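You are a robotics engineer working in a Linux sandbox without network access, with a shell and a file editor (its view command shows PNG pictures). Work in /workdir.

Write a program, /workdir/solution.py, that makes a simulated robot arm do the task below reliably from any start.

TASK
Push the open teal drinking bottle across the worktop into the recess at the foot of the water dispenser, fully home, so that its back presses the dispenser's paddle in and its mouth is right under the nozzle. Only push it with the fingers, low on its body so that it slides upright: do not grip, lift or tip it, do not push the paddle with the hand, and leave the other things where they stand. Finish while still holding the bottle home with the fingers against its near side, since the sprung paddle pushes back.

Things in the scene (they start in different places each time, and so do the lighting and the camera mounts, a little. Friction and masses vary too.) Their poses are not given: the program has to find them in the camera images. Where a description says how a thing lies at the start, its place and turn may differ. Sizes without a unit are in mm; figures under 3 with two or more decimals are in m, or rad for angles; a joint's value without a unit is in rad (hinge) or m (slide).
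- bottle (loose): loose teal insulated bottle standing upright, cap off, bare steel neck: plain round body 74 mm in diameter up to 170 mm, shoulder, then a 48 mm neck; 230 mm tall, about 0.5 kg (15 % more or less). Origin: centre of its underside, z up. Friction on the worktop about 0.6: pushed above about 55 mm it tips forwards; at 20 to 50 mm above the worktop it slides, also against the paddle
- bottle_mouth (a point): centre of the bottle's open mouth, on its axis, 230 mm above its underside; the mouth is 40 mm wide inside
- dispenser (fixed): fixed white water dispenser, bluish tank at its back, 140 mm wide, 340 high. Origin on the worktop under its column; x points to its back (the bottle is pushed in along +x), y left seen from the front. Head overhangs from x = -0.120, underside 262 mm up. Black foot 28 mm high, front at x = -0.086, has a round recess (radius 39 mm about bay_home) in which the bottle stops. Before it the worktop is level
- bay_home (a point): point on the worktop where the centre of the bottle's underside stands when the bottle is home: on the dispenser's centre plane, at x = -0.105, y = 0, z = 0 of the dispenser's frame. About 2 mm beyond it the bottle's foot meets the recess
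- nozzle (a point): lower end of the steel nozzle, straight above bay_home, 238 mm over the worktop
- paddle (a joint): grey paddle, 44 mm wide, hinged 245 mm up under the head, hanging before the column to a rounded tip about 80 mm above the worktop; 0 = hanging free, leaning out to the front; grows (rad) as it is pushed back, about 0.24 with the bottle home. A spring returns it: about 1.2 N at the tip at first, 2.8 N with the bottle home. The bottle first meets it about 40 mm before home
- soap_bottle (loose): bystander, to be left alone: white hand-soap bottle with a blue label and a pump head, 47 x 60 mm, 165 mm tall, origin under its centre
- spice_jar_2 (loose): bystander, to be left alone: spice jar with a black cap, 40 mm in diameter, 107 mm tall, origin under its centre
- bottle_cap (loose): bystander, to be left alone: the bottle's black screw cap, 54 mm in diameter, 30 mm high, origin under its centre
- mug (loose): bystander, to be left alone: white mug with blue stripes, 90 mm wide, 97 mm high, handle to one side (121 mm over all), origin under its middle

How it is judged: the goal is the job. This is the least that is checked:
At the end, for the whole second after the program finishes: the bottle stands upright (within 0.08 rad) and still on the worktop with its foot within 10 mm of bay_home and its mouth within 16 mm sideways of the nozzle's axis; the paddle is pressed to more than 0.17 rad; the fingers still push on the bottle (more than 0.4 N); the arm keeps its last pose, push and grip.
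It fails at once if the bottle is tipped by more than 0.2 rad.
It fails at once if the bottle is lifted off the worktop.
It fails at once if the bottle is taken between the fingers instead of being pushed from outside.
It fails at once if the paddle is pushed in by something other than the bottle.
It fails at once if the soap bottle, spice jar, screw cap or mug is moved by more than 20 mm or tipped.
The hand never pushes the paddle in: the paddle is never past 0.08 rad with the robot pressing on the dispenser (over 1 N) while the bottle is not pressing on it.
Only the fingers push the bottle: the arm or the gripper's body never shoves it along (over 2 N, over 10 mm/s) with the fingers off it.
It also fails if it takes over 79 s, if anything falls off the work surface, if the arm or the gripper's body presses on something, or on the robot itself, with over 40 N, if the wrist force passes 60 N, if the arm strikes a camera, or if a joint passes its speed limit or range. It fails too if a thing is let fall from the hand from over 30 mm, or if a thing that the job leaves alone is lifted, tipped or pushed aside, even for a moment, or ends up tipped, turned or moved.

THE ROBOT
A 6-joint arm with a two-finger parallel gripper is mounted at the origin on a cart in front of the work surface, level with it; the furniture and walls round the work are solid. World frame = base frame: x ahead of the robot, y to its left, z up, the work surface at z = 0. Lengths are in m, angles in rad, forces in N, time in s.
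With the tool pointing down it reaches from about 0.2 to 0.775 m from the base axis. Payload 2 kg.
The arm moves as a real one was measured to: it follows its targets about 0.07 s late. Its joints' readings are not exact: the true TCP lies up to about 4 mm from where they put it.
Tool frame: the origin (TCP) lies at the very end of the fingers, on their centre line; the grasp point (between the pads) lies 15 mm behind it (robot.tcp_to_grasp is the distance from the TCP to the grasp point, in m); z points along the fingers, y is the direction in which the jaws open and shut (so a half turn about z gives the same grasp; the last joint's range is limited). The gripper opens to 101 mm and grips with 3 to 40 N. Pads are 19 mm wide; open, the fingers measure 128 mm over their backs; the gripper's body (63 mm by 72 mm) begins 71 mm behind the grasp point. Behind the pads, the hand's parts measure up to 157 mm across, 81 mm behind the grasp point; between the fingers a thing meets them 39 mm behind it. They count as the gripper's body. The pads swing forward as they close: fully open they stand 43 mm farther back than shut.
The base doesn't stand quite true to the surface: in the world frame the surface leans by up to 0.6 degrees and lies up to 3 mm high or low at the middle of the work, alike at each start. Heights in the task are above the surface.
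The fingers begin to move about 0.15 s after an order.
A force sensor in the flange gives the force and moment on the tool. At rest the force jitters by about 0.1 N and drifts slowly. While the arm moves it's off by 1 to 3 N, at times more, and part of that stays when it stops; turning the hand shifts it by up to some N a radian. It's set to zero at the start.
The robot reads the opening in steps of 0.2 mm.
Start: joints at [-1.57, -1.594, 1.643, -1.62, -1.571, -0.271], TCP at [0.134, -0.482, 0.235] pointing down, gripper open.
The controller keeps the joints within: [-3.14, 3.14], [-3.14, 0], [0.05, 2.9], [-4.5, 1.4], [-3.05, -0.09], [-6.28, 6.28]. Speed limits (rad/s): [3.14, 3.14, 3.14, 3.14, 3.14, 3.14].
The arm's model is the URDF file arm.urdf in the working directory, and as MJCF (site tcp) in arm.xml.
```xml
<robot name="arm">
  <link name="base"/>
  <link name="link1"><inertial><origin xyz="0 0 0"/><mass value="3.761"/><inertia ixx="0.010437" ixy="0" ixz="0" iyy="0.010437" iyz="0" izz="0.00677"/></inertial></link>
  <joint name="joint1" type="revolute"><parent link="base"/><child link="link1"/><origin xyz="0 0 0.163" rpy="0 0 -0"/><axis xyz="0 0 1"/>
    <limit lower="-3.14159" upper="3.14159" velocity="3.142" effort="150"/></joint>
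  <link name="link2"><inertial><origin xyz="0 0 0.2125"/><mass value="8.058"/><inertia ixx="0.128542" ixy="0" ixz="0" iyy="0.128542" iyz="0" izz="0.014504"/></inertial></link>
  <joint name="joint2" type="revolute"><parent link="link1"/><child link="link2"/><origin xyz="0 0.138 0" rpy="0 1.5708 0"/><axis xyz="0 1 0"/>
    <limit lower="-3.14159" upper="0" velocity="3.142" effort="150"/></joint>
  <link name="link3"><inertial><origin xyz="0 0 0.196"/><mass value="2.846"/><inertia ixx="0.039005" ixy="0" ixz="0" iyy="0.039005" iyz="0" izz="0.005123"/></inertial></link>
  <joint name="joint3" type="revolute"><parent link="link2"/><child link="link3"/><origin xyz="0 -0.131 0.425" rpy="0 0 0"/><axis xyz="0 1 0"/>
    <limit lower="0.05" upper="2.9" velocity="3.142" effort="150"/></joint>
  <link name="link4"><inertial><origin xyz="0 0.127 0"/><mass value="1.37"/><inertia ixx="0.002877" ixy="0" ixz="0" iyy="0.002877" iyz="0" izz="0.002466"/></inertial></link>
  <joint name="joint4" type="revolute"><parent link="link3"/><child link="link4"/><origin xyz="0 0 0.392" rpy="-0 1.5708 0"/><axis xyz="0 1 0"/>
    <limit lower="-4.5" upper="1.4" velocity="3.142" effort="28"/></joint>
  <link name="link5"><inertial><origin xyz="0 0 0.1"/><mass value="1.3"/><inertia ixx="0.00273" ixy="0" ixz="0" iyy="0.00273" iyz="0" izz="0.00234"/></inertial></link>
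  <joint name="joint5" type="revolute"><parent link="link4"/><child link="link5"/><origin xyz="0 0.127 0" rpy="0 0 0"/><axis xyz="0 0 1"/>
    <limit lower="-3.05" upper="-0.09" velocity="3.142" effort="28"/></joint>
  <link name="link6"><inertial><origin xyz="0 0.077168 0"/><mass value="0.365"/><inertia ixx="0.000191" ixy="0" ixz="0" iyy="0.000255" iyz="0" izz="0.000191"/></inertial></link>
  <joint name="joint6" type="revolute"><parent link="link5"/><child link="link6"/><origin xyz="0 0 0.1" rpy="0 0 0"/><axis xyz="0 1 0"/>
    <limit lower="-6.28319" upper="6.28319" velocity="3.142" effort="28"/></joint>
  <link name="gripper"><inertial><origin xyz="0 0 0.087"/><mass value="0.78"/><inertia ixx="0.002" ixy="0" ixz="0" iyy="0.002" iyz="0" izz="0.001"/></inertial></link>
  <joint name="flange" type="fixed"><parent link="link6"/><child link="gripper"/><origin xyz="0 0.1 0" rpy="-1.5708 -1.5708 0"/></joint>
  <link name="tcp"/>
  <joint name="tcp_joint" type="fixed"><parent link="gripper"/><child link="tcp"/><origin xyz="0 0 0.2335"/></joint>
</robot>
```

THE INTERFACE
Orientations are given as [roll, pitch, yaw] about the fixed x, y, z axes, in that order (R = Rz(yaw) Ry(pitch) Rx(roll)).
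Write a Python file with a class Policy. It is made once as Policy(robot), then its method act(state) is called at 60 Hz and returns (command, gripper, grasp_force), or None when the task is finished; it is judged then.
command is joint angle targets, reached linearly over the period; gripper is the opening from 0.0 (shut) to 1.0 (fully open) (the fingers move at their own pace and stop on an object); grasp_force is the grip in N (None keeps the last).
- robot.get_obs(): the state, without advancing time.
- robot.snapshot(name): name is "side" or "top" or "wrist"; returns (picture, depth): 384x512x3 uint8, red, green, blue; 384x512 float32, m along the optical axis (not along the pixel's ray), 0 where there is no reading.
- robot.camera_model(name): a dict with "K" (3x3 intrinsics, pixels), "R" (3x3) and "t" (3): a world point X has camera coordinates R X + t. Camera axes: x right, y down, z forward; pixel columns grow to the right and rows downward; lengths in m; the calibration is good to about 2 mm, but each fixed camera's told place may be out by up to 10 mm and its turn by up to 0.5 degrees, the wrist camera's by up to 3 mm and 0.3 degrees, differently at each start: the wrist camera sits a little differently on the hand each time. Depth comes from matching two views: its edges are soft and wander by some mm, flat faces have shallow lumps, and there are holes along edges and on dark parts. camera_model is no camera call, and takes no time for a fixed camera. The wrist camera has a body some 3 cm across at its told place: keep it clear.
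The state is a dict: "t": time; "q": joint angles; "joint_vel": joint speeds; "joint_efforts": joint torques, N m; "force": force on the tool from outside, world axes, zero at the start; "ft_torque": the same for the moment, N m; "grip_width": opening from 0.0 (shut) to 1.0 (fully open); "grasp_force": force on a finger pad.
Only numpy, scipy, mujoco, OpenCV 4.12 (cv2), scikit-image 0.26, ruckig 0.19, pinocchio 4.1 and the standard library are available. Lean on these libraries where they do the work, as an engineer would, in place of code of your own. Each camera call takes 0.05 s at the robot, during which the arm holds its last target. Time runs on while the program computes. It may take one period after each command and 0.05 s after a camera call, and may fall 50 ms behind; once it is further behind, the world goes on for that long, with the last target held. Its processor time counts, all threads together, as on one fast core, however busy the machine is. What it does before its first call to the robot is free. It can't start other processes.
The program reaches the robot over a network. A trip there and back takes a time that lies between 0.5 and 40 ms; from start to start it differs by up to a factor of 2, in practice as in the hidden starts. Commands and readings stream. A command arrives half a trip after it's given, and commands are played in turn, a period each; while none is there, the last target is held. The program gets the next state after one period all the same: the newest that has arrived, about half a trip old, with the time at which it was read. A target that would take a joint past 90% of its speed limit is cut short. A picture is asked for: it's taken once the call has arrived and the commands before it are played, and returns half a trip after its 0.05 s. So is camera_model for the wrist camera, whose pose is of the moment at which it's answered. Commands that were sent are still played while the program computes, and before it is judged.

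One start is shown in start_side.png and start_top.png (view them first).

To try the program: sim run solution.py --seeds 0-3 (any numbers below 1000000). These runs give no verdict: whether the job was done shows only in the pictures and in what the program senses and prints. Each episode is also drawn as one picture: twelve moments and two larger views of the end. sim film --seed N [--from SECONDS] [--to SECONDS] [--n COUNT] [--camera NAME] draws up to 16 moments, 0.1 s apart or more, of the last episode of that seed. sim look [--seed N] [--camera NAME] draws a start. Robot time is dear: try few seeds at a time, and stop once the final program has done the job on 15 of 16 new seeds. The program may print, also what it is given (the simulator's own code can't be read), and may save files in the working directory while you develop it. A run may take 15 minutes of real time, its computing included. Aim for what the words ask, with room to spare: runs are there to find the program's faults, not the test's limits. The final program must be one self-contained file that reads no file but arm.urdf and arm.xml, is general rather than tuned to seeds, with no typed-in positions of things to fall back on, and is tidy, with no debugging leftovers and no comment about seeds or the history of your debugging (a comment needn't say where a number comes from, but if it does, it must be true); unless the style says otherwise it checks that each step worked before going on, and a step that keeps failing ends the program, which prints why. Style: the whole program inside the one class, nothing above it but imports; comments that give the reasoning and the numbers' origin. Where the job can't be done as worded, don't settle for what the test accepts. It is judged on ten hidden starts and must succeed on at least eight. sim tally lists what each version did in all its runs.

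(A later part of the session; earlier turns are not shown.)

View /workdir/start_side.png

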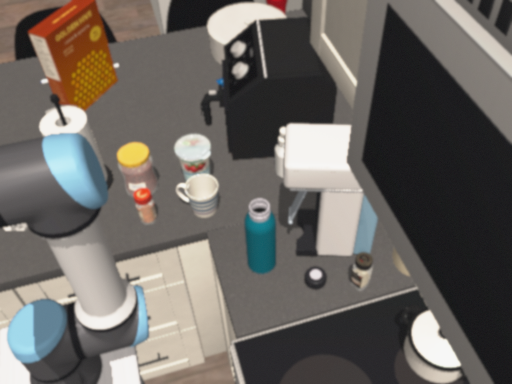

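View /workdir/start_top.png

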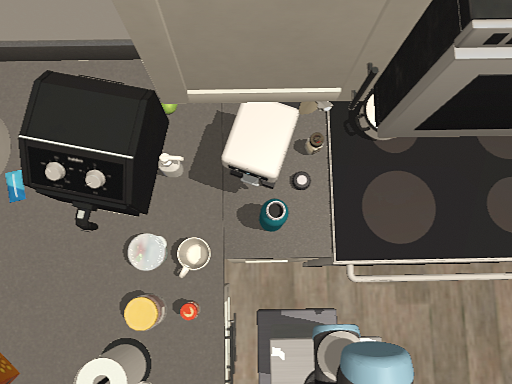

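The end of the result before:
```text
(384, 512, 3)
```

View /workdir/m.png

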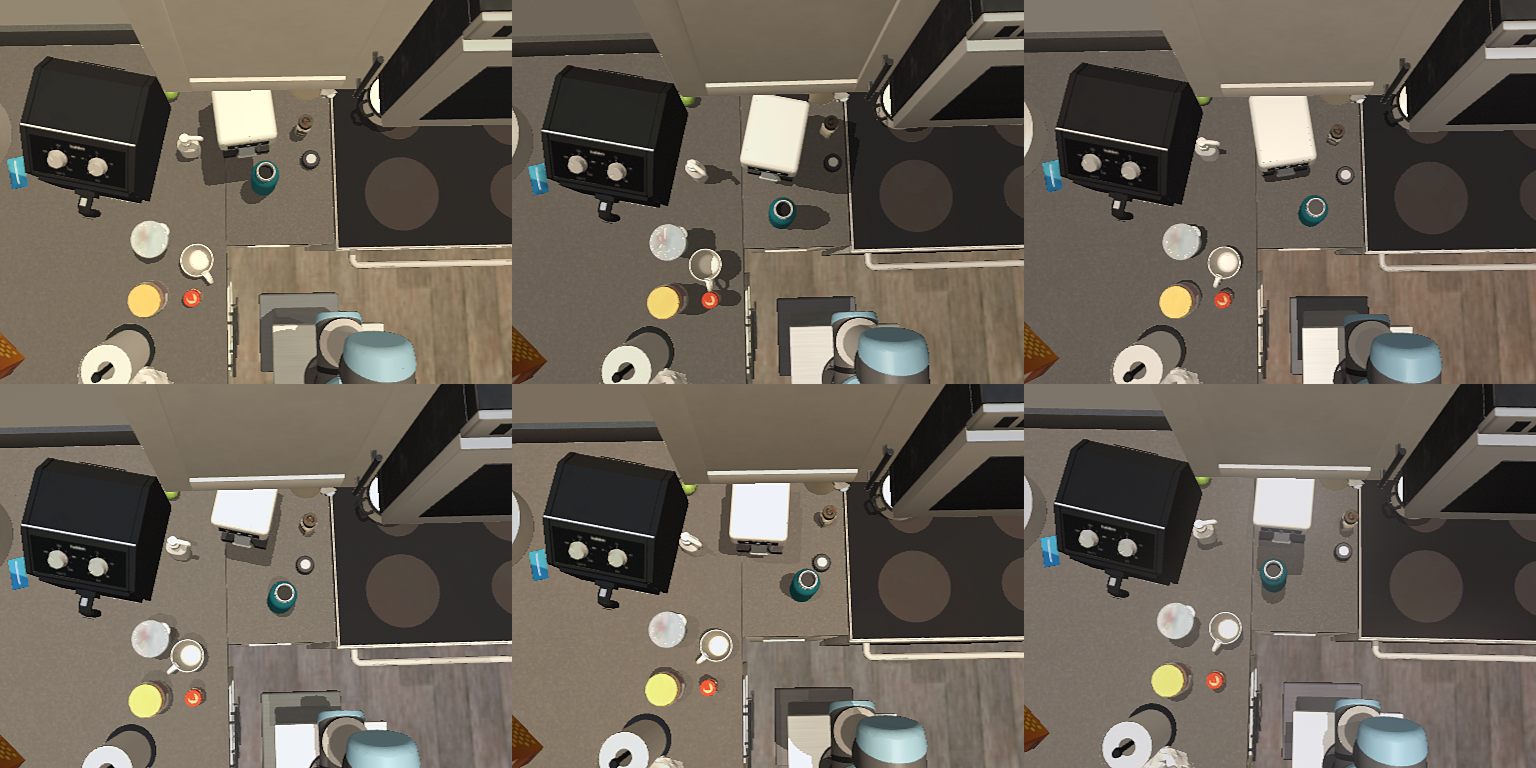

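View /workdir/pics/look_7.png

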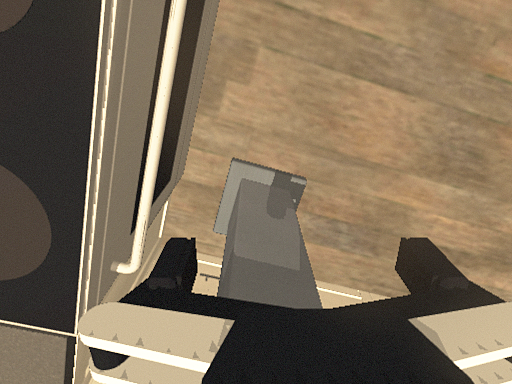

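```bash
cd /workdir; mkdir -p d; cat > dump.py <<'E'
import numpy as np, pickle, time, glob
class Policy:
    def __init__(s, robot):
        s.r=robot
        d={}
        for n in ['side','top','wrist']:
            d[n]=(robot.snapshot(n),robot.camera_model(n))
        d['obs']=robot.get_obs()
        print([a for a in dir(robot) if a[0]!='_'],robot.tcp_to_grasp, d['obs'])
        pickle.dump(d,open(f'd/s{len(glob.glob("d/s*"))}.pk','wb'))
    def act(s,st): return None
E
sim run dump.py --seeds 1; sim run dump.py --seeds 2;sim run dump.py --seeds 3; ls d; python3 -c "import matplotlib; print(1)"
```

```text
seed 1: ran (1.53 s)
  peaks (forces smoothed over 0.04 s; joint_speed as a share of its limit): {'wrist_N': 0.03, 'joint_speed': 0.0}
  printed:
    ['IKError', 'camera_model', 'get_obs', 'snapshot', 'tcp_to_grasp'] 0.015 {'t': 0.225, 'q': array([-1.570284, -1.5939  ,  1.643388, -1.620252, -1.57074 , -0.271296]), 'joint_vel': array([-1.52489299e-04,  8.27916811e-05,  5.81041016e-05,  2.45368285e-04,
           -4.82546003e-04,  3.89280777e-04]), 'joint_efforts': array([-2.26201112e-01, -2.16461351e+01, -2.25186703e+01, -2.40445509e+00,
           -2.81976954e-02,  1.31915931e-03]), 'force': array([-0.09409129, -0.15106477, -0.22414571]), 'ft_torque': array([-0.00211103, -0.0046417 , -0.0022887 ]), 'grasp_force': 0.0, 'grip_width': 0.999404761904762}
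1 run
seed 2: ran (1.57 s)
  peaks (forces smoothed over 0.04 s; joint_speed as a share of its limit): {'wrist_N': 0.03, 'joint_speed': 0.0}
  printed:
    ['IKError', 'camera_model', 'get_obs', 'snapshot', 'tcp_to_grasp'] 0.015 {'t': 0.2583, 'q': array([-1.570308, -1.593876,  1.643412, -1.6203  , -1.570788, -0.271272]), 'joint_vel': array([-0.00104   , -0.0002728 ,  0.00066971,  0.00142852,  0.00109275,
            0.00118652]), 'joint_efforts': array([-2.20768402e-01, -2.16484609e+01, -2.25095098e+01, -2.40271458e+00,
           -2.32562145e-02, -8.28087411e-03]), 'force': array([ 0.09618677, -0.06669006, -0.05379792]), 'ft_torque': array([-0.00746152, -0.00315711, -0.00284069]), 'grasp_force': 0.0, 'grip_width': 0.999404761904762}
1 run
seed 3: ran (1.54 s)
  peaks (forces smoothed over 0.04 s; joint_speed as a share of its limit): {'wrist_N': 0.03, 'joint_speed': 0.0}
  printed:
    ['IKError', 'camera_model', 'get_obs', 'snapshot', 'tcp_to_grasp'] 0.015 {'t': 0.2333, 'q': array([-1.57032 , -1.5939  ,  1.643412, -1.620312, -1.570812, -0.271272]), 'joint_vel': array([-0.00053604,  0.00060389, -0.00022578, -0.00081077, -0.00029561,
           -0.0006334 ]), 'joint_efforts': array([-2.32765282e-01, -2.16471613e+01, -2.25117884e+01, -2.39884698e+00,
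           -1.65250159e-02,  3.31502330e-03]), 'force': array([ 0.02016313, -0.07972527, -0.05386932]), 'ft_torque': array([-0.00392408, -0.0026447 , -0.00097448]), 'grasp_force': 0.0, 'grip_width': 0.999404761904762}
1 run
s0.pk
s1.pk
s2.pk
Traceback (most recent call last):
  File "<string>", line 1, in <module>
    import matplotlib; print(1)
    ^^^^^^^^^^^^^^^^^
ModuleNotFoundError: No module named 'matplotlib'
```

```bash
cd /workdir; cat > u.py <<'E'
import numpy as np, pickle, cv2, mujoco
np.set_printoptions(precision=4,suppress=True,linewidth=150)
def cloud(e):
    (im,dp),c=e
    v,u=np.mgrid[:384,:512]
    K,R,t=[np.array(c[k]) for k in 'KRt']
    P=np.stack([(u-K[0,2])/K[0,0]*dp,(v-K[1,2])/K[1,1]*dp,dp],-1)
    return (P-t)@R, dp>0, im
def ortho(P,C,ax,ay,az,rx,ry,s):
    W=int((rx[1]-rx[0])*s);H=int((ry[1]-ry[0])*s)
    o=np.full((H,W,3),(60,0,60),np.uint8)
    i=np.argsort(P@az);P=P[i];C=C[i]
    u=((P@ax-rx[0])*s).astype(int);v=((ry[1]-P@ay)*s).astype(int)
    k=(u>=0)&(u<W-1)&(v>=0)&(v<H-1)
    for a in (0,1):
      for b in (0,1): o[v[k]+a,u[k]+b]=C[k]
    for g in np.arange(np.ceil(rx[0]*10)/10,rx[1],.1):
        x=int((g-rx[0])*s);cv2.line(o,(x,0),(x,8),(0,255,0));cv2.putText(o,'%.1f'%g,(x,20),0,.4,(0,255,0))
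    for g in np.arange(np.ceil(ry[0]*10)/10,ry[1],.1):
        x=int((ry[1]-g)*s);cv2.line(o,(0,x),(8,x),(0,255,0));cv2.putText(o,'%.1f'%g,(10,x),0,.4,(0,255,0))
    return o[...,::-1]
E
cat > a.py <<'E'
from u import *
d=pickle.load(open('d/s0.pk','rb'))
m=mujoco.MjModel.from_xml_path('arm.xml');D=mujoco.MjData(m);D.qpos[:]=d['obs']['q'];mujoco.mj_kinematics(m,D)
Rt=D.site_xmat[0].reshape(3,3);pt=D.site_xpos[0];print(Rt,pt)
for n in ['side','top','wrist']:
    c=d[n][1];print(n,c['K'],c['R'],-c['R'].T@c['t'],sep='\n')
print('cam in tool',Rt.T@(-c['R'].T@c['t']-pt),Rt.T@c['R'].T)
Ps=[];Cs=[]
for n in ['side','top']:
    P,k,im=cloud(d[n]);Ps.append(P[k]);Cs.append(im[k])
P=np.vstack(Ps);C=np.vstack(Cs)
H=cv2.applyColorMap(np.clip((P[:,2]+.1)/.8*255,0,255).astype(np.uint8)[:,None],cv2.COLORMAP_TURBO)[:,0,::-1]
e=np.eye(3)
cv2.imwrite('m.png',np.hstack([ortho(P,c,e[0],e[1],e[2],(-.3,1),(-.7,.8),600) for c in (C,H)]))
k=abs(P[:,1])<.7
cv2.imwrite('m2.png',np.vstack([ortho(P[k],C[k],e[0],e[2],-e[1],(-.3,1.1),(-.1,.9),600),ortho(P,C,-e[1],e[2],-e[0],(-.7,.7),(-.1,.9),600)]))
E
python3 a.py
```

View /workdir/m.png

View /workdir/m2.png

```text
[[ 0.2685 -0.9633  0.0001]
 [-0.9633 -0.2685  0.    ]
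 [-0.     -0.0001 -1.    ]] [ 0.1343 -0.4816  0.235 ]
side
[[538.2668   0.     265.7542]
 [  0.     538.2668 188.1055]
 [  0.       0.       1.    ]]
[[ 0.9607 -0.2775  0.0008]
 [-0.2168 -0.7523 -0.6221]
 [ 0.1732  0.5976 -0.7829]]
[ 0.2955 -0.5917  1.1797]
top
[[495.7849   0.     250.9468]
 [  0.     495.7849 192.5824]
 [  0.       0.       1.    ]]
[[-0.0191 -0.9998  0.0005]
 [-0.9919  0.0188 -0.1257]
 [ 0.1256 -0.0029 -0.9921]]
[0.343  0.231  1.4532]
wrist
[[304.7108   0.     257.2281]
 [  0.     304.7108 190.8871]
 [  0.       0.       1.    ]]
[[-0.9634 -0.268  -0.0004]
 [-0.2479  0.8905  0.3816]
 [-0.1019  0.3678 -0.9243]]
[ 0.1782 -0.558   0.408 ]
cam in tool [ 0.0853 -0.0218 -0.173 ] [[-0.0004 -0.9243 -0.3816]
 [ 1.     -0.0003 -0.0005]
 [ 0.0003 -0.3816  0.9243]]
```

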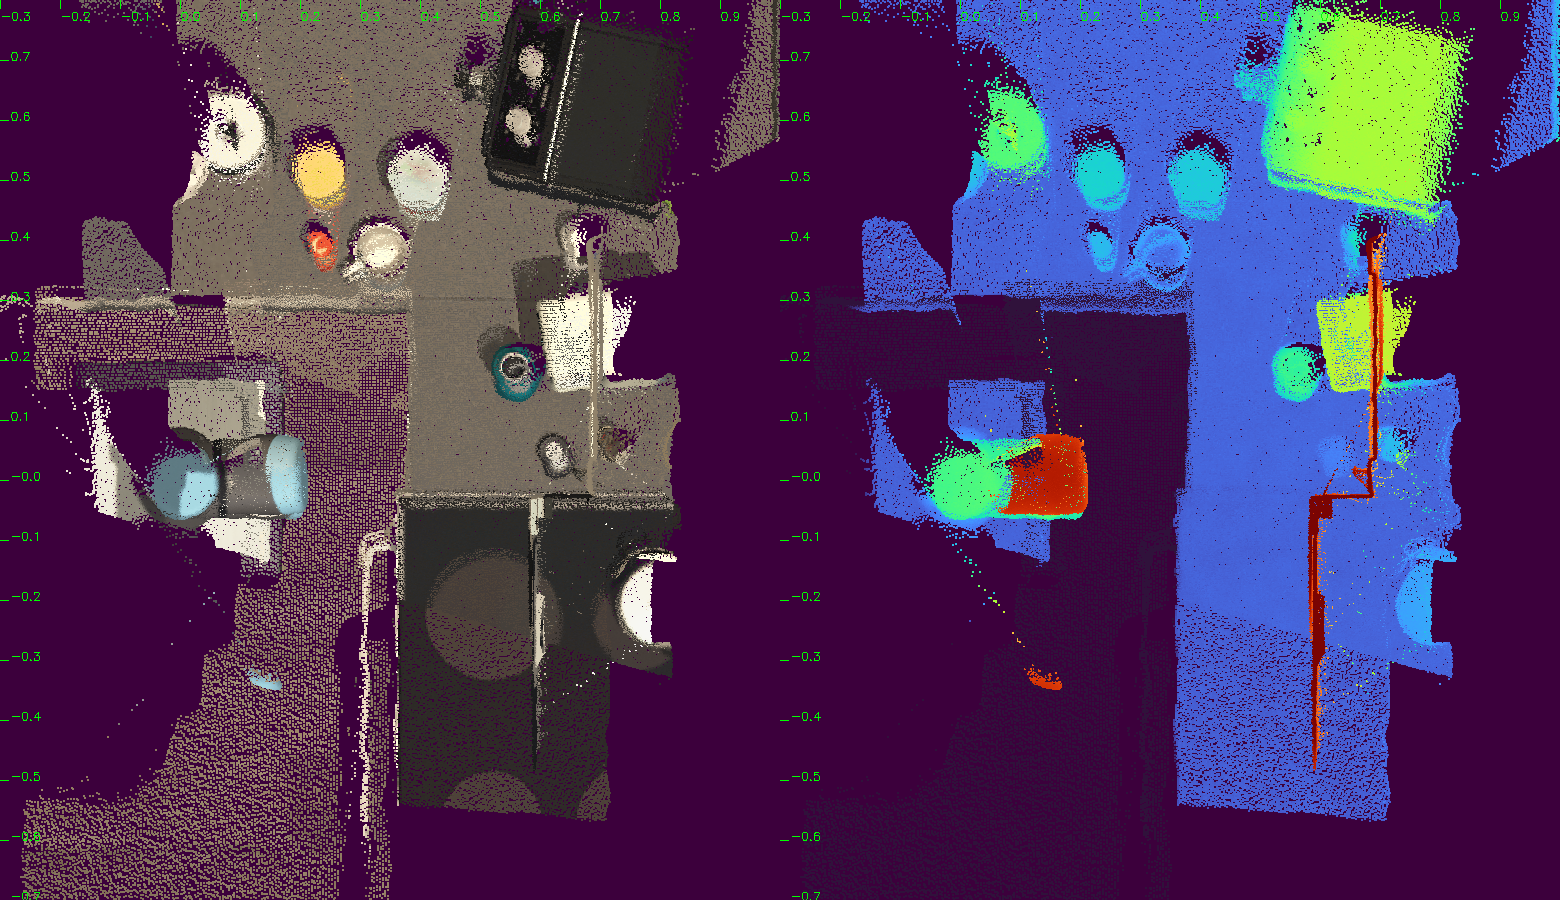

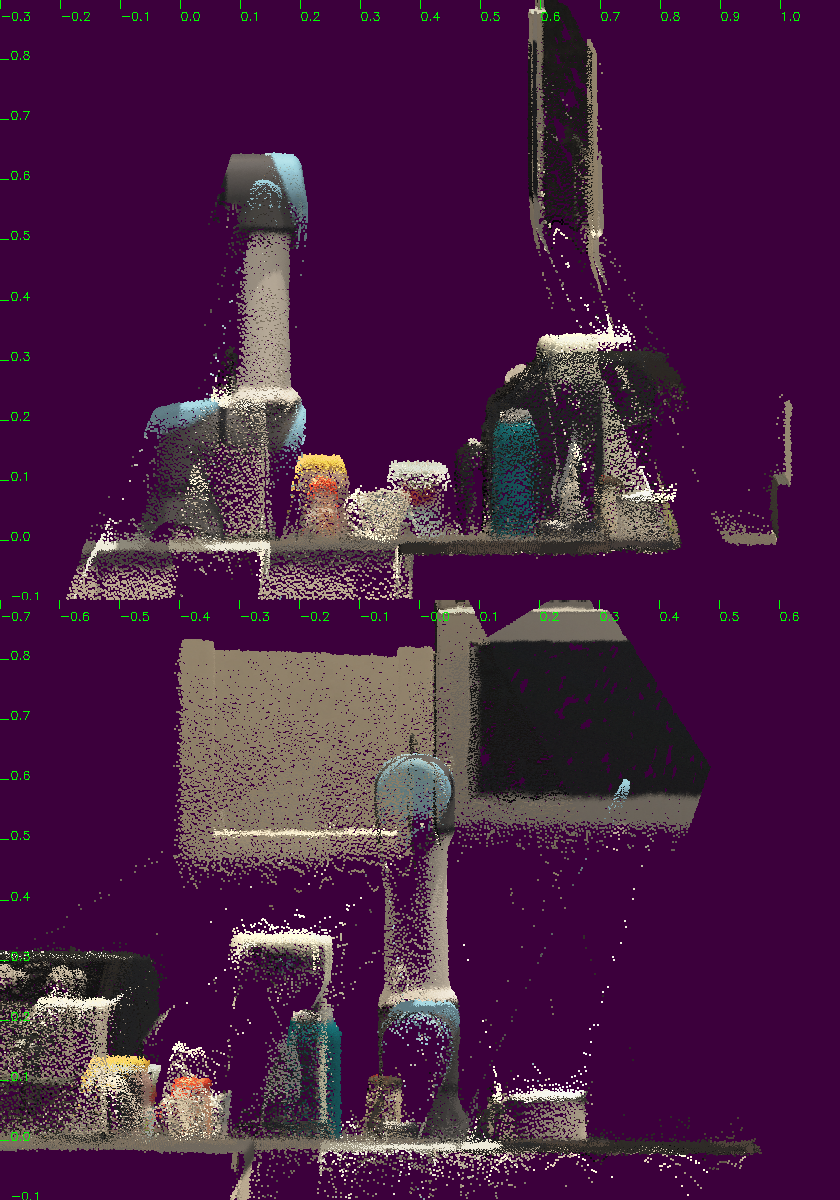

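```bash
cd /workdir; cat > k.py <<'E'
from u import *
from scipy.spatial.transform import Rotation as Ro
m=mujoco.MjModel.from_xml_path('arm.xml');D=mujoco.MjData(m)
def fk(q):
    D.qpos[:]=q;mujoco.mj_kinematics(m,D);mujoco.mj_comPos(m,D);return D.site_xpos[0].copy(),D.site_xmat[0].reshape(3,3).copy()
def ik(p,R,q):
    q=np.array(q,float);J=np.zeros((6,6))
    for i in range(100):
        a,B=fk(q);e=np.r_[p-a,Ro.from_matrix(R@B.T).as_rotvec()]
        if abs(e).max()<1e-6:return q
        mujoco.mj_jacSite(m,D,J[:3],J[3:],0);dq=np.linalg.solve(J.T@J+1e-5*np.eye(6),J.T@e);q+=dq*min(1,.3/abs(dq).max())
def Rh(h,t):
    d=np.array([np.cos(h),np.sin(h),0]);z=d*np.sin(t)-np.array([0,0,np.cos(t)]);x=-d*np.cos(t)-np.array([0,0,np.sin(t)])
    return np.c_[x,np.cross(z,x),z]
if __name__=='__main__':
  for t in (25,30):
   for b in [(.44,.12),(.44,.22),(.55,.17)]:
    for h in (-80,-40,0,20,40,80):
        hh=np.radians(h);p=np.r_[np.array(b)-.06*np.array([np.cos(hh),np.sin(hh)]),.03]
        q=ik(p,Rh(hh,np.radians(t)),[0,-1.6,2.2,-2.2,-1.57,-1.57]);print(t,b,h,q,D.xpos[4])
E
python3 k.py; for s in $(seq 7 22); do sim look --seed $s --camera top >/dev/null; done; python3 -c "
import cv2,numpy as np
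im=[cv2.resize(cv2.imread(f'pics/look_{i}.png')[70:300,140:360],None,fx=1.6,fy=1.4) for i in range(8,24)]
cv2.imwrite('m.png',np.vstack([np.hstack(im[i:i+4]) for i in range(0,16,4)]))"
```

View /workdir/m.png

```text
25 (0.44, 0.12) -80 [ 0.4021 -1.3689  2.017  -2.1141 -1.9951 -1.3206] [0.3633 0.1621 0.3427]
25 (0.44, 0.12) -40 [ 0.3555 -1.6158  2.4034 -2.5849 -1.947  -2.1312] [0.2389 0.0962 0.3098]
25 (0.44, 0.12) 0 [-0.0595 -1.9037  2.6799 -2.7826 -1.5457 -3.1955] [ 0.141  -0.0014  0.2901]
25 (0.44, 0.12) 20 [-0.3487 -2.      2.6944 -2.6084 -1.2958 -3.7914] [ 0.1193 -0.0359  0.2986]
25 (0.44, 0.12) 40 [-0.5193 -1.94    2.6088 -2.3996 -1.1631 -4.3258] [ 0.1373 -0.0704  0.3163]
25 (0.44, 0.12) 80 [-0.5208 -1.615   2.2729 -2.0718 -1.162  -5.0912] [ 0.2562 -0.1389  0.3479]
25 (0.44, 0.22) -80 [ 0.5686 -1.2356  1.8145 -1.9725 -1.9717 -1.1406] [0.3905 0.2579 0.3499]
25 (0.44, 0.22) -40 [ 0.583  -1.4658  2.2137 -2.4511 -1.9878 -1.8885] [0.2732 0.1886 0.3191]
25 (0.44, 0.22) 0 [ 0.3188 -1.7041  2.5463 -2.8298 -1.7036 -2.851 ] [0.192  0.0707 0.2918]
25 (0.44, 0.22) 20 [ 0.0675 -1.8081  2.621  -2.8049 -1.4531 -3.398 ] [0.1687 0.0184 0.2914]
25 (0.44, 0.22) 40 [-0.1553 -1.8348  2.5958 -2.6292 -1.2467 -3.9461] [ 0.172  -0.0198  0.3029]
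25 (0.44, 0.22) 80 [-0.2821 -1.6145  2.3072 -2.2135 -1.1372 -4.831 ] [ 0.2738 -0.0721  0.3373]
25 (0.55, 0.17) -80 [ 0.4069 -1.1231  1.668  -2.0087 -1.9946 -1.3154] [0.4741 0.2119 0.3429]
25 (0.55, 0.17) -40 [ 0.3735 -1.3491  2.0989 -2.5401 -1.9509 -2.1123] [0.3515 0.1453 0.3105]
25 (0.55, 0.17) 0 [ 0.1008 -1.5276  2.389  -2.8666 -1.6134 -3.0501] [0.2716 0.0345 0.2902]
25 (0.55, 0.17) 20 [-0.0919 -1.5717  2.4221 -2.8203 -1.3894 -3.5458] [ 0.2578 -0.0167  0.2934]
25 (0.55, 0.17) 40 [-0.2405 -1.5555  2.3593 -2.6435 -1.2229 -4.0327] [ 0.2722 -0.0595  0.3057]
25 (0.55, 0.17) 80 [-0.3169 -1.3614  2.0199 -2.1632 -1.1392 -4.8692] [ 0.3807 -0.1175  0.3389]
30 (0.44, 0.12) -80 [ 0.4517 -1.3275  1.9898 -2.0764 -2.0725 -1.2534] [0.3672 0.1859 0.3344]
30 (0.44, 0.12) -40 [ 0.4202 -1.5829  2.4295 -2.6647 -2.0372 -2.0823] [0.2296 0.1102 0.2943]
30 (0.44, 0.12) 0 [-0.067  -1.9049  2.7591 -2.9477 -1.5373 -3.1996] [ 0.1183 -0.0009  0.2689]
30 (0.44, 0.12) 20 [-0.4343 -2.0634  2.7767 -2.6724 -1.2102 -3.8533] [ 0.0895 -0.0338  0.281 ]
30 (0.44, 0.12) 40 [-0.621  -1.9865  2.6689 -2.396  -1.0653 -4.4238] [ 0.1119 -0.0714  0.3046]
30 (0.44, 0.12) 80 [-0.5822 -1.5959  2.2767 -2.0266 -1.0939 -5.175 ] [ 0.2494 -0.1558  0.3411]
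30 (0.44, 0.22) -80 [ 0.6097 -1.1911  1.7724 -1.9134 -2.0414 -1.0781] [0.3937 0.2836 0.3425]
30 (0.44, 0.22) -40 [ 0.6408 -1.436   2.2261 -2.4928 -2.079  -1.837 ] [0.2628 0.2047 0.3057]
30 (0.44, 0.22) 0 [ 0.3483 -1.6807  2.611  -2.9983 -1.7423 -2.8369] [0.174  0.0706 0.2711]
30 (0.44, 0.22) 20 [ 0.0368 -1.8131  2.7044 -2.9644 -1.4166 -3.4142] [0.144  0.0123 0.2707]
30 (0.44, 0.22) 40 [-0.2341 -1.866   2.6738 -2.7101 -1.1577 -4.0038] [ 0.1449 -0.0274  0.2863]
30 (0.44, 0.22) 80 [-0.3493 -1.6091  2.3305 -2.1921 -1.056  -4.9135] [ 0.2637 -0.0886  0.3288]
30 (0.55, 0.17) -80 [ 0.4469 -1.0873  1.6379 -1.9674 -2.0732 -1.2588] [0.4764 0.2361 0.3342]
30 (0.55, 0.17) -40 [ 0.4218 -1.3276  2.127  -2.6167 -2.0376 -2.0805] [0.3398 0.1602 0.2944]
30 (0.55, 0.17) 0 [ 0.1085 -1.5139  2.4613 -3.0393 -1.625  -3.0475] [0.2508 0.0344 0.269 ]
30 (0.55, 0.17) 20 [-0.1258 -1.5704  2.503  -2.9778 -1.3401 -3.5605] [ 0.2327 -0.0224  0.2731]
30 (0.55, 0.17) 40 [-0.299  -1.5623  2.4301 -2.7423 -1.1374 -4.0713] [ 0.2477 -0.069   0.2889]
30 (0.55, 0.17) 80 [-0.3681 -1.3512  2.036  -2.145  -1.0579 -4.935 ] [ 0.3722 -0.136   0.3299]
```

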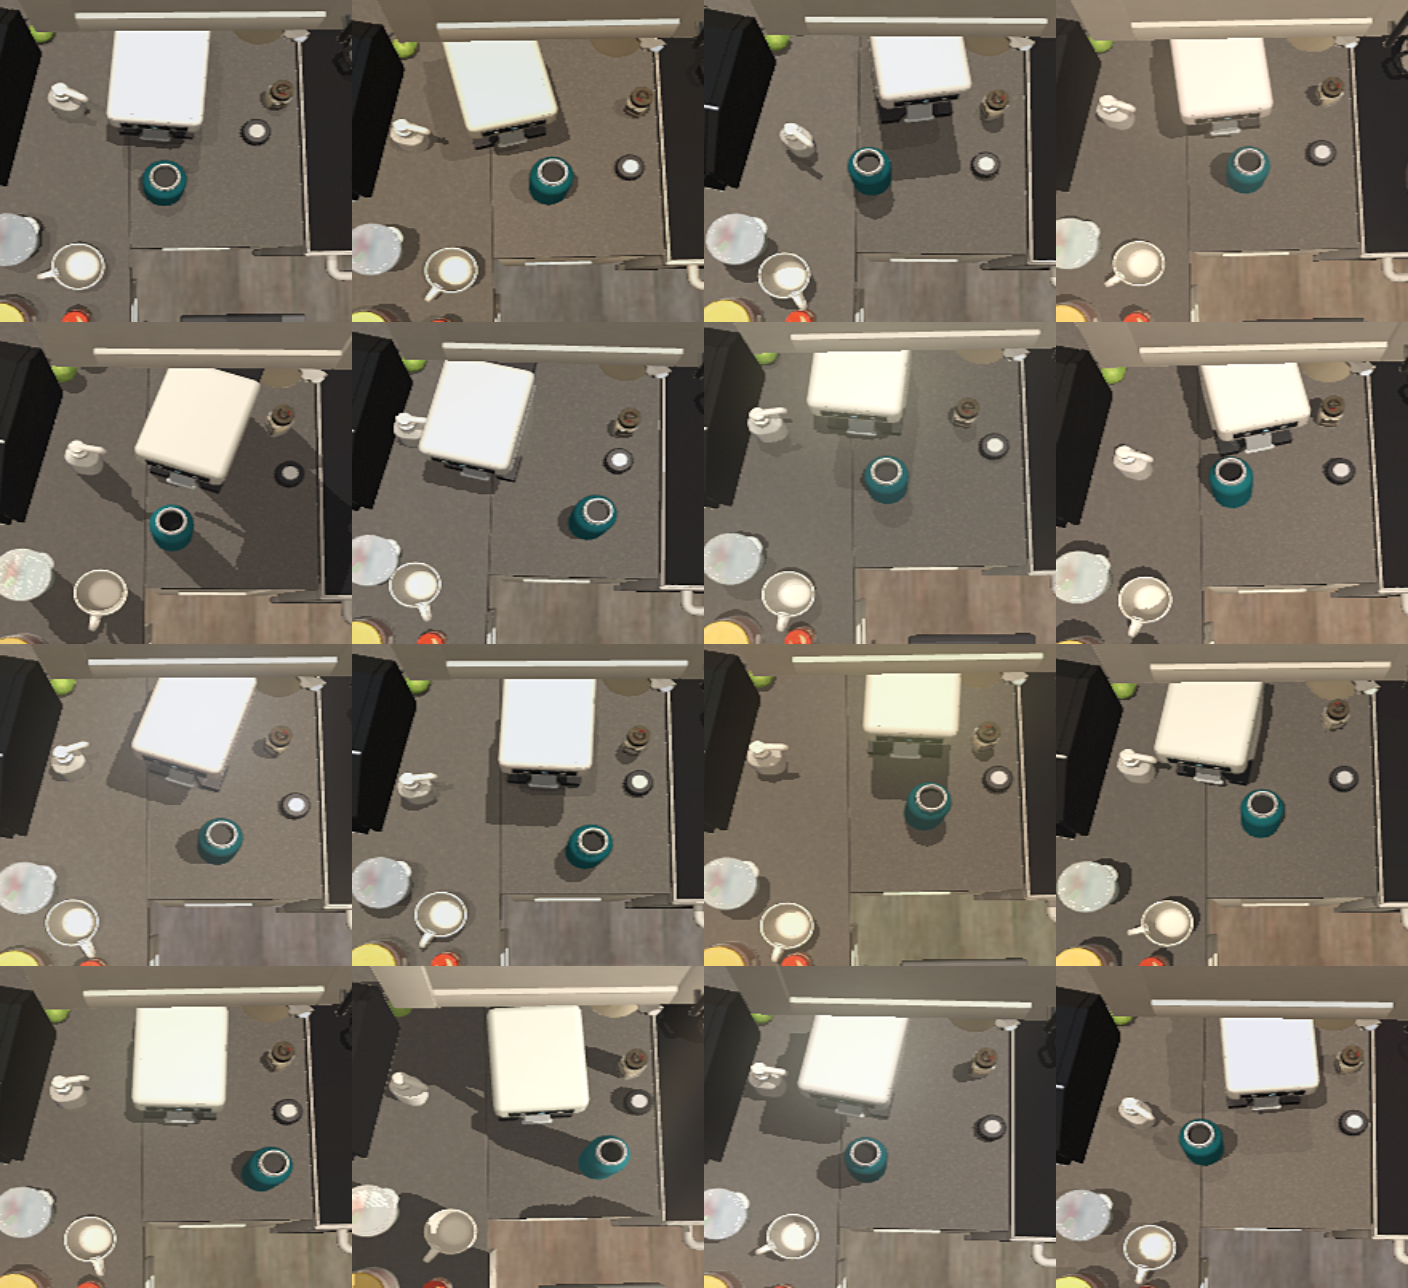

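```bash
cd /workdir; cat > look.py <<'E'
import numpy as np, pickle, glob, mujoco
from scipy.spatial.transform import Rotation as Ro
m=mujoco.MjModel.from_xml_path('arm.xml');D=mujoco.MjData(m)
def fk(q):
    D.qpos[:]=q;mujoco.mj_kinematics(m,D);mujoco.mj_comPos(m,D);return D.site_xpos[0].copy(),D.site_xmat[0].reshape(3,3).copy()
def ik(p,R,q):
    q=np.array(q,float);J=np.zeros((6,6))
    for i in range(100):
        a,B=fk(q);e=np.r_[p-a,Ro.from_matrix(R@B.T).as_rotvec()]
        if abs(e).max()<1e-6:return q
        mujoco.mj_jacSite(m,D,J[:3],J[3:],0);dq=np.linalg.solve(J.T@J+1e-5*np.eye(6),J.T@e);q+=dq*min(1,.3/abs(dq).max())
def Rh(h,t):
    d=np.array([np.cos(h),np.sin(h),0]);z=d*np.sin(t)-np.array([0,0,np.cos(t)]);x=-d*np.cos(t)-np.array([0,0,np.sin(t)])
    return np.c_[x,np.cross(z,x),z]
class Policy:
    def __init__(s, robot):
        s.r=robot;s.g=s.run();s.q=robot.get_obs()['q'];s.w=1.;s.d={}
    def snap(s,k,n='wrist'):
        s.d[k]=(s.r.snapshot(n),s.r.camera_model(n));s.d['q'+k]=s.r.get_obs()['q']
    def go(s,p,h,t,T):
        q1=ik(np.array(p),Rh(h,t),[0,-1.6,2.2,-2.4,-1.57,-3.1]);q0=s.q
        for u in np.linspace(0,1,int(T*60)):
            s.q=q0+(q1-q0)*u**3*(10-15*u+6*u*u);yield
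        for i in range(25):yield
    def run(s):
        s.snap('top','top');s.snap('side','side')
        yield from s.go([.39,.2,.22],0,.55,3.5)
        s.snap('a')
        yield from s.go([.40,.2,.12],0,.55,1)
        s.snap('b');s.w=0.
        for i in range(70):yield
        s.snap('c')
        yield from s.go([.40,.2,.03],0,.5,1)
        s.snap('d');s.snap('side2','side');s.snap('top2','top')
        pickle.dump(s.d,open(f'd/l{len(glob.glob("d/l*"))}.pk','wb'))
    def act(s,st):
        try: next(s.g)
        except StopIteration: return None
        return s.q,s.w,10
E
sim run look.py --seeds 1; sim run look.py --seeds 12; python3 -c "
from u import *
R=[]
for f in (0,1):
  d=pickle.load(open(f'd/l{f}.pk','rb'))
  R.append(np.hstack([d[k][0][0][::-1,::-1,::-1] for k in 'abcd']))
  R.append(np.hstack([cv2.applyColorMap(np.clip(d[k][0][1][::-1,::-1]*400,0,255).astype(np.uint8),cv2.COLORMAP_TURBO) for k in 'abcd']))
cv2.imwrite('m.png',np.vstack(R))"; ls pics
```

View /workdir/m.png

```text
seed 1: ran (9.88 s)
  peaks (forces smoothed over 0.04 s; joint_speed as a share of its limit): {'wrist_N': 0.69, 'joint_speed': 0.45}
seed 1 drawn, picture: /workdir/pics/film_4_1.png
1 run
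seed 12: ran (10.05 s)
  peaks (forces smoothed over 0.04 s; joint_speed as a share of its limit): {'wrist_N': 0.69, 'joint_speed': 0.45}
seed 12 drawn, picture: /workdir/pics/film_5_12.png
1 run
film_4_1.png
film_5_12.png
look_1.png
look_10.png
look_11.png
look_12.png
look_13.png
look_14.png
look_15.png
look_16.png
look_17.png
look_18.png
look_19.png
look_2.png
look_20.png
look_21.png
look_22.png
look_23.png
look_3.png
look_4.png
look_5.png
look_6.png
look_7.png
look_8.png
look_9.png
```

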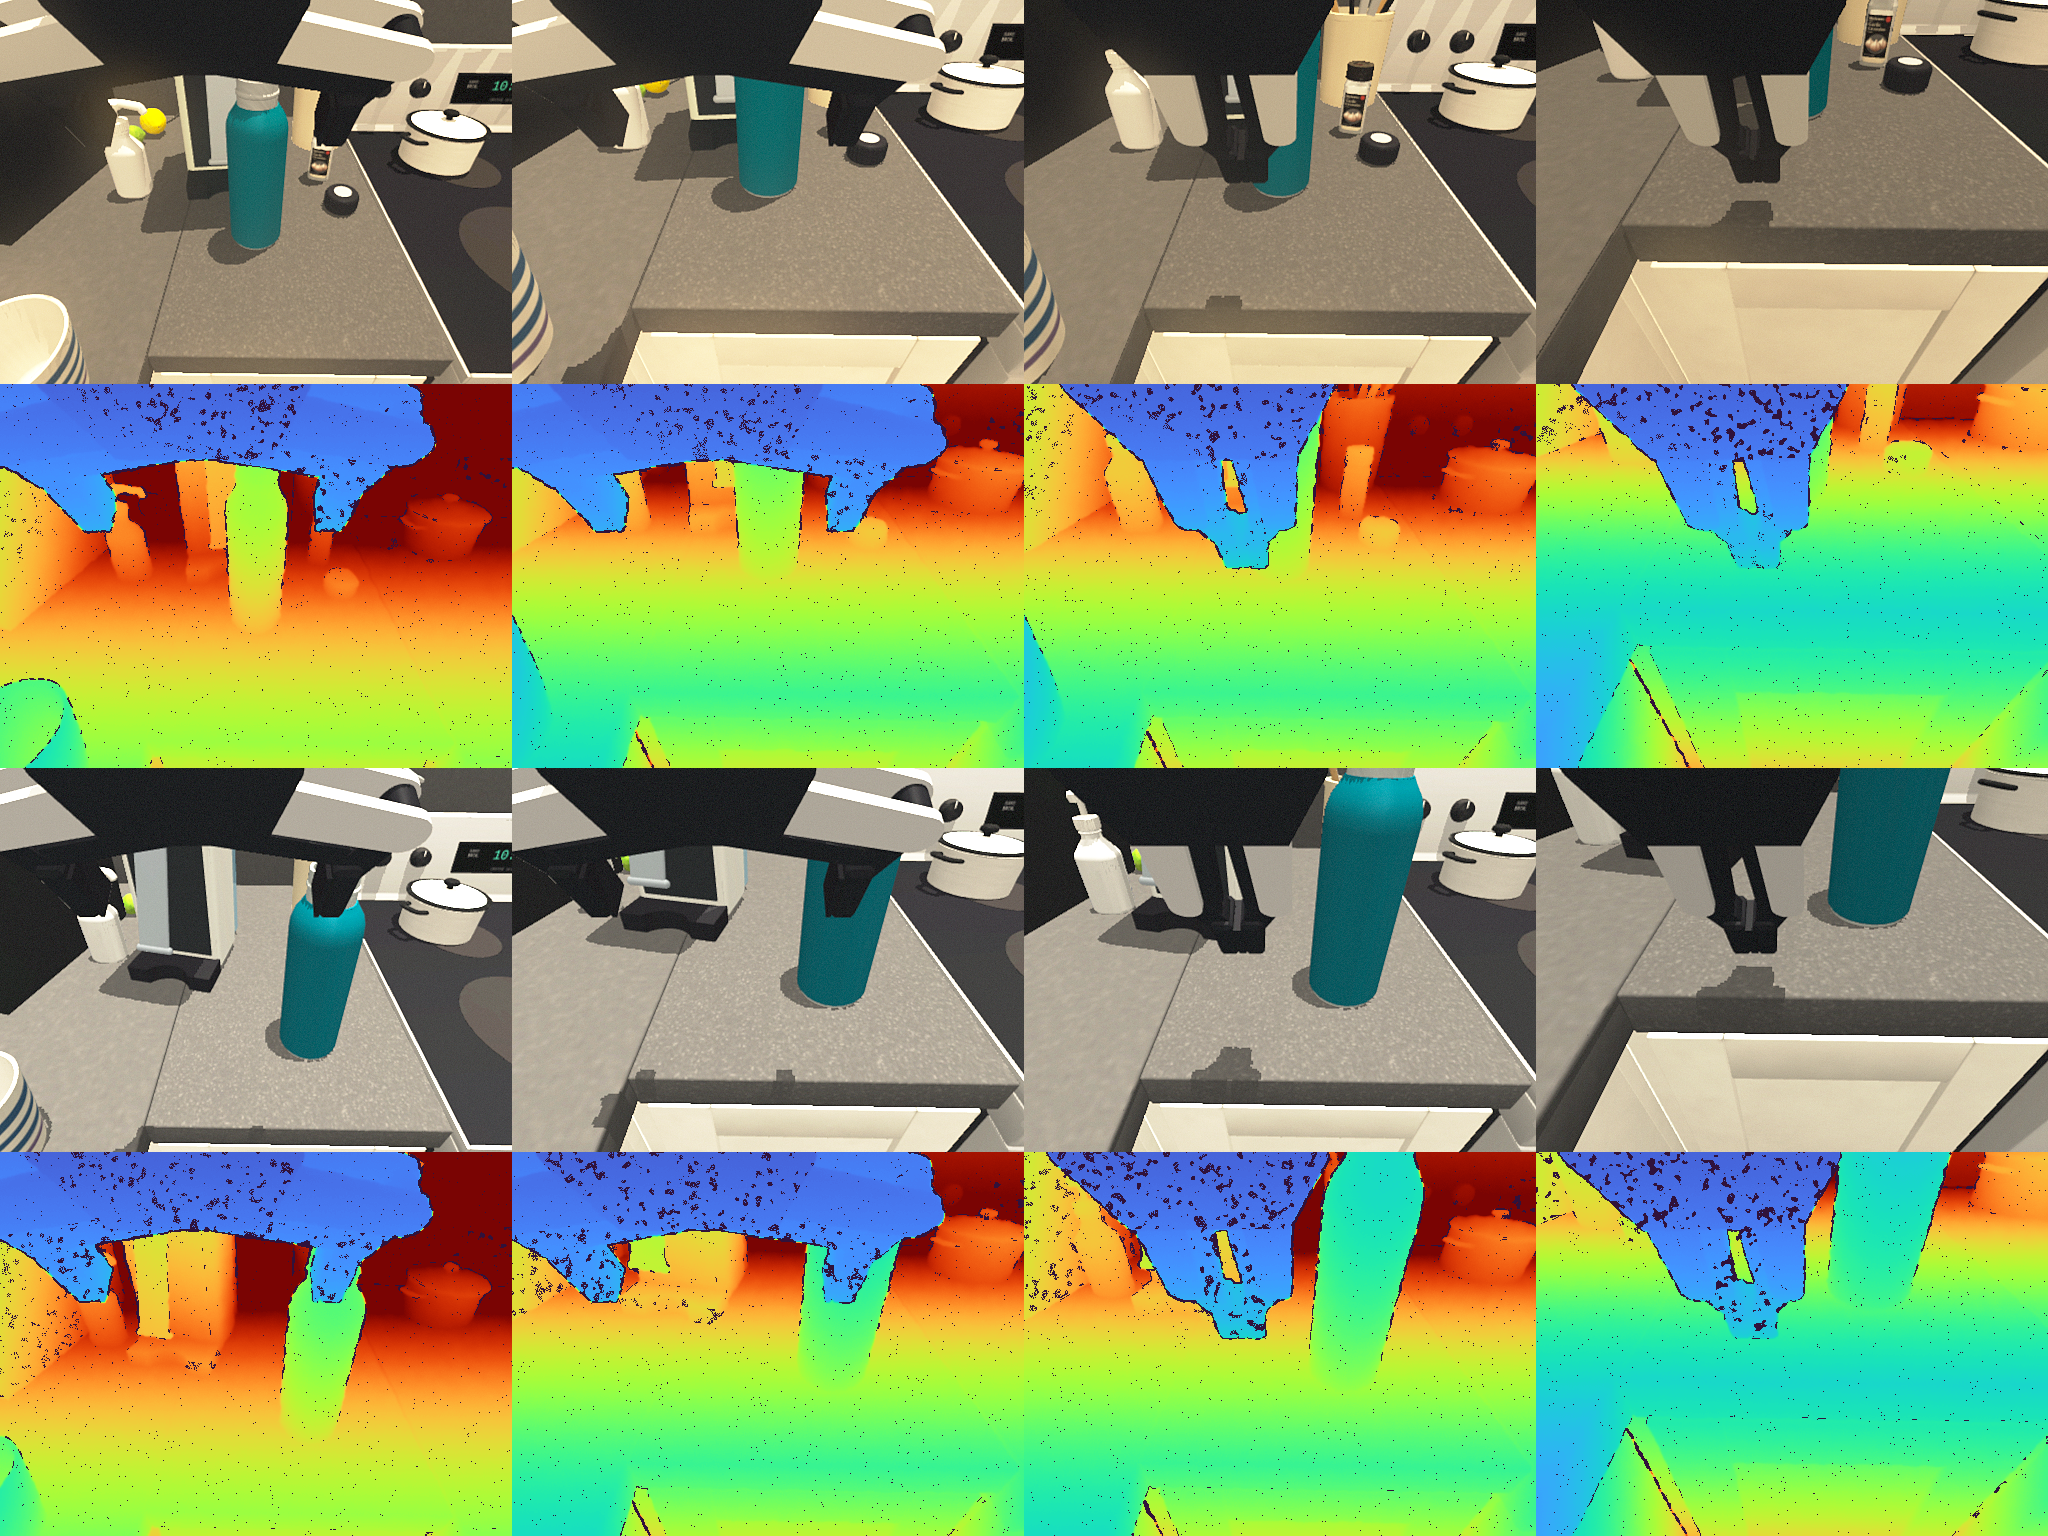

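```bash
cd /workdir; cat > a.py <<'E'
from k import *
import u
def ortho(P,C,ax,ay,az,rx,ry,s):
    o=u.ortho(P,C,ax,ay,az,rx,ry,s).copy()
    for g in np.arange(np.ceil(rx[0]*50)/50,rx[1],.02):
        x=int((g-rx[0])*s);o[::4,x]=(0,120,0)
    for g in np.arange(np.ceil(ry[0]*50)/50,ry[1]-1e-4,.02):
        x=int((ry[1]-g)*s);o[min(x,len(o)-1),::4]=(0,120,0)
    return o
d=pickle.load(open('d/l1.pk','rb'));e=np.eye(3)
out=[]
for n in ['a','top']:
    P,k,im=cloud(d[n]);k&=(P[...,2]>.008)&(P[...,2]<.36)&(P[...,0]>.44);P=P[k];C=im[k]//2+100
    out.append(ortho(P,C,e[0],e[1],e[2],(.42,.78),(.02,.42),2000))
top=np.hstack(out)
P,k,im=cloud(d['c']);p,R=fk(d['qc']);P=(P-p)@R;k&=(P[...,2]<.02)&(np.linalg.norm(P,axis=-1)<.17);P=P[k];C=im[k]//2+100
o=np.hstack([ortho(P,C,e[1],e[2],e[0],(-.09,.09),(-.16,.02),4000),ortho(P,C,e[0],e[2],e[1],(-.09,.09),(-.16,.02),4000)])
w=min(o.shape[1],top.shape[1])
cv2.imwrite('m.png',np.vstack([top[:,:w],o[:,:w]]))
E
python3 a.py
```

View /workdir/m.png

View /workdir/pics/film_5_12.png

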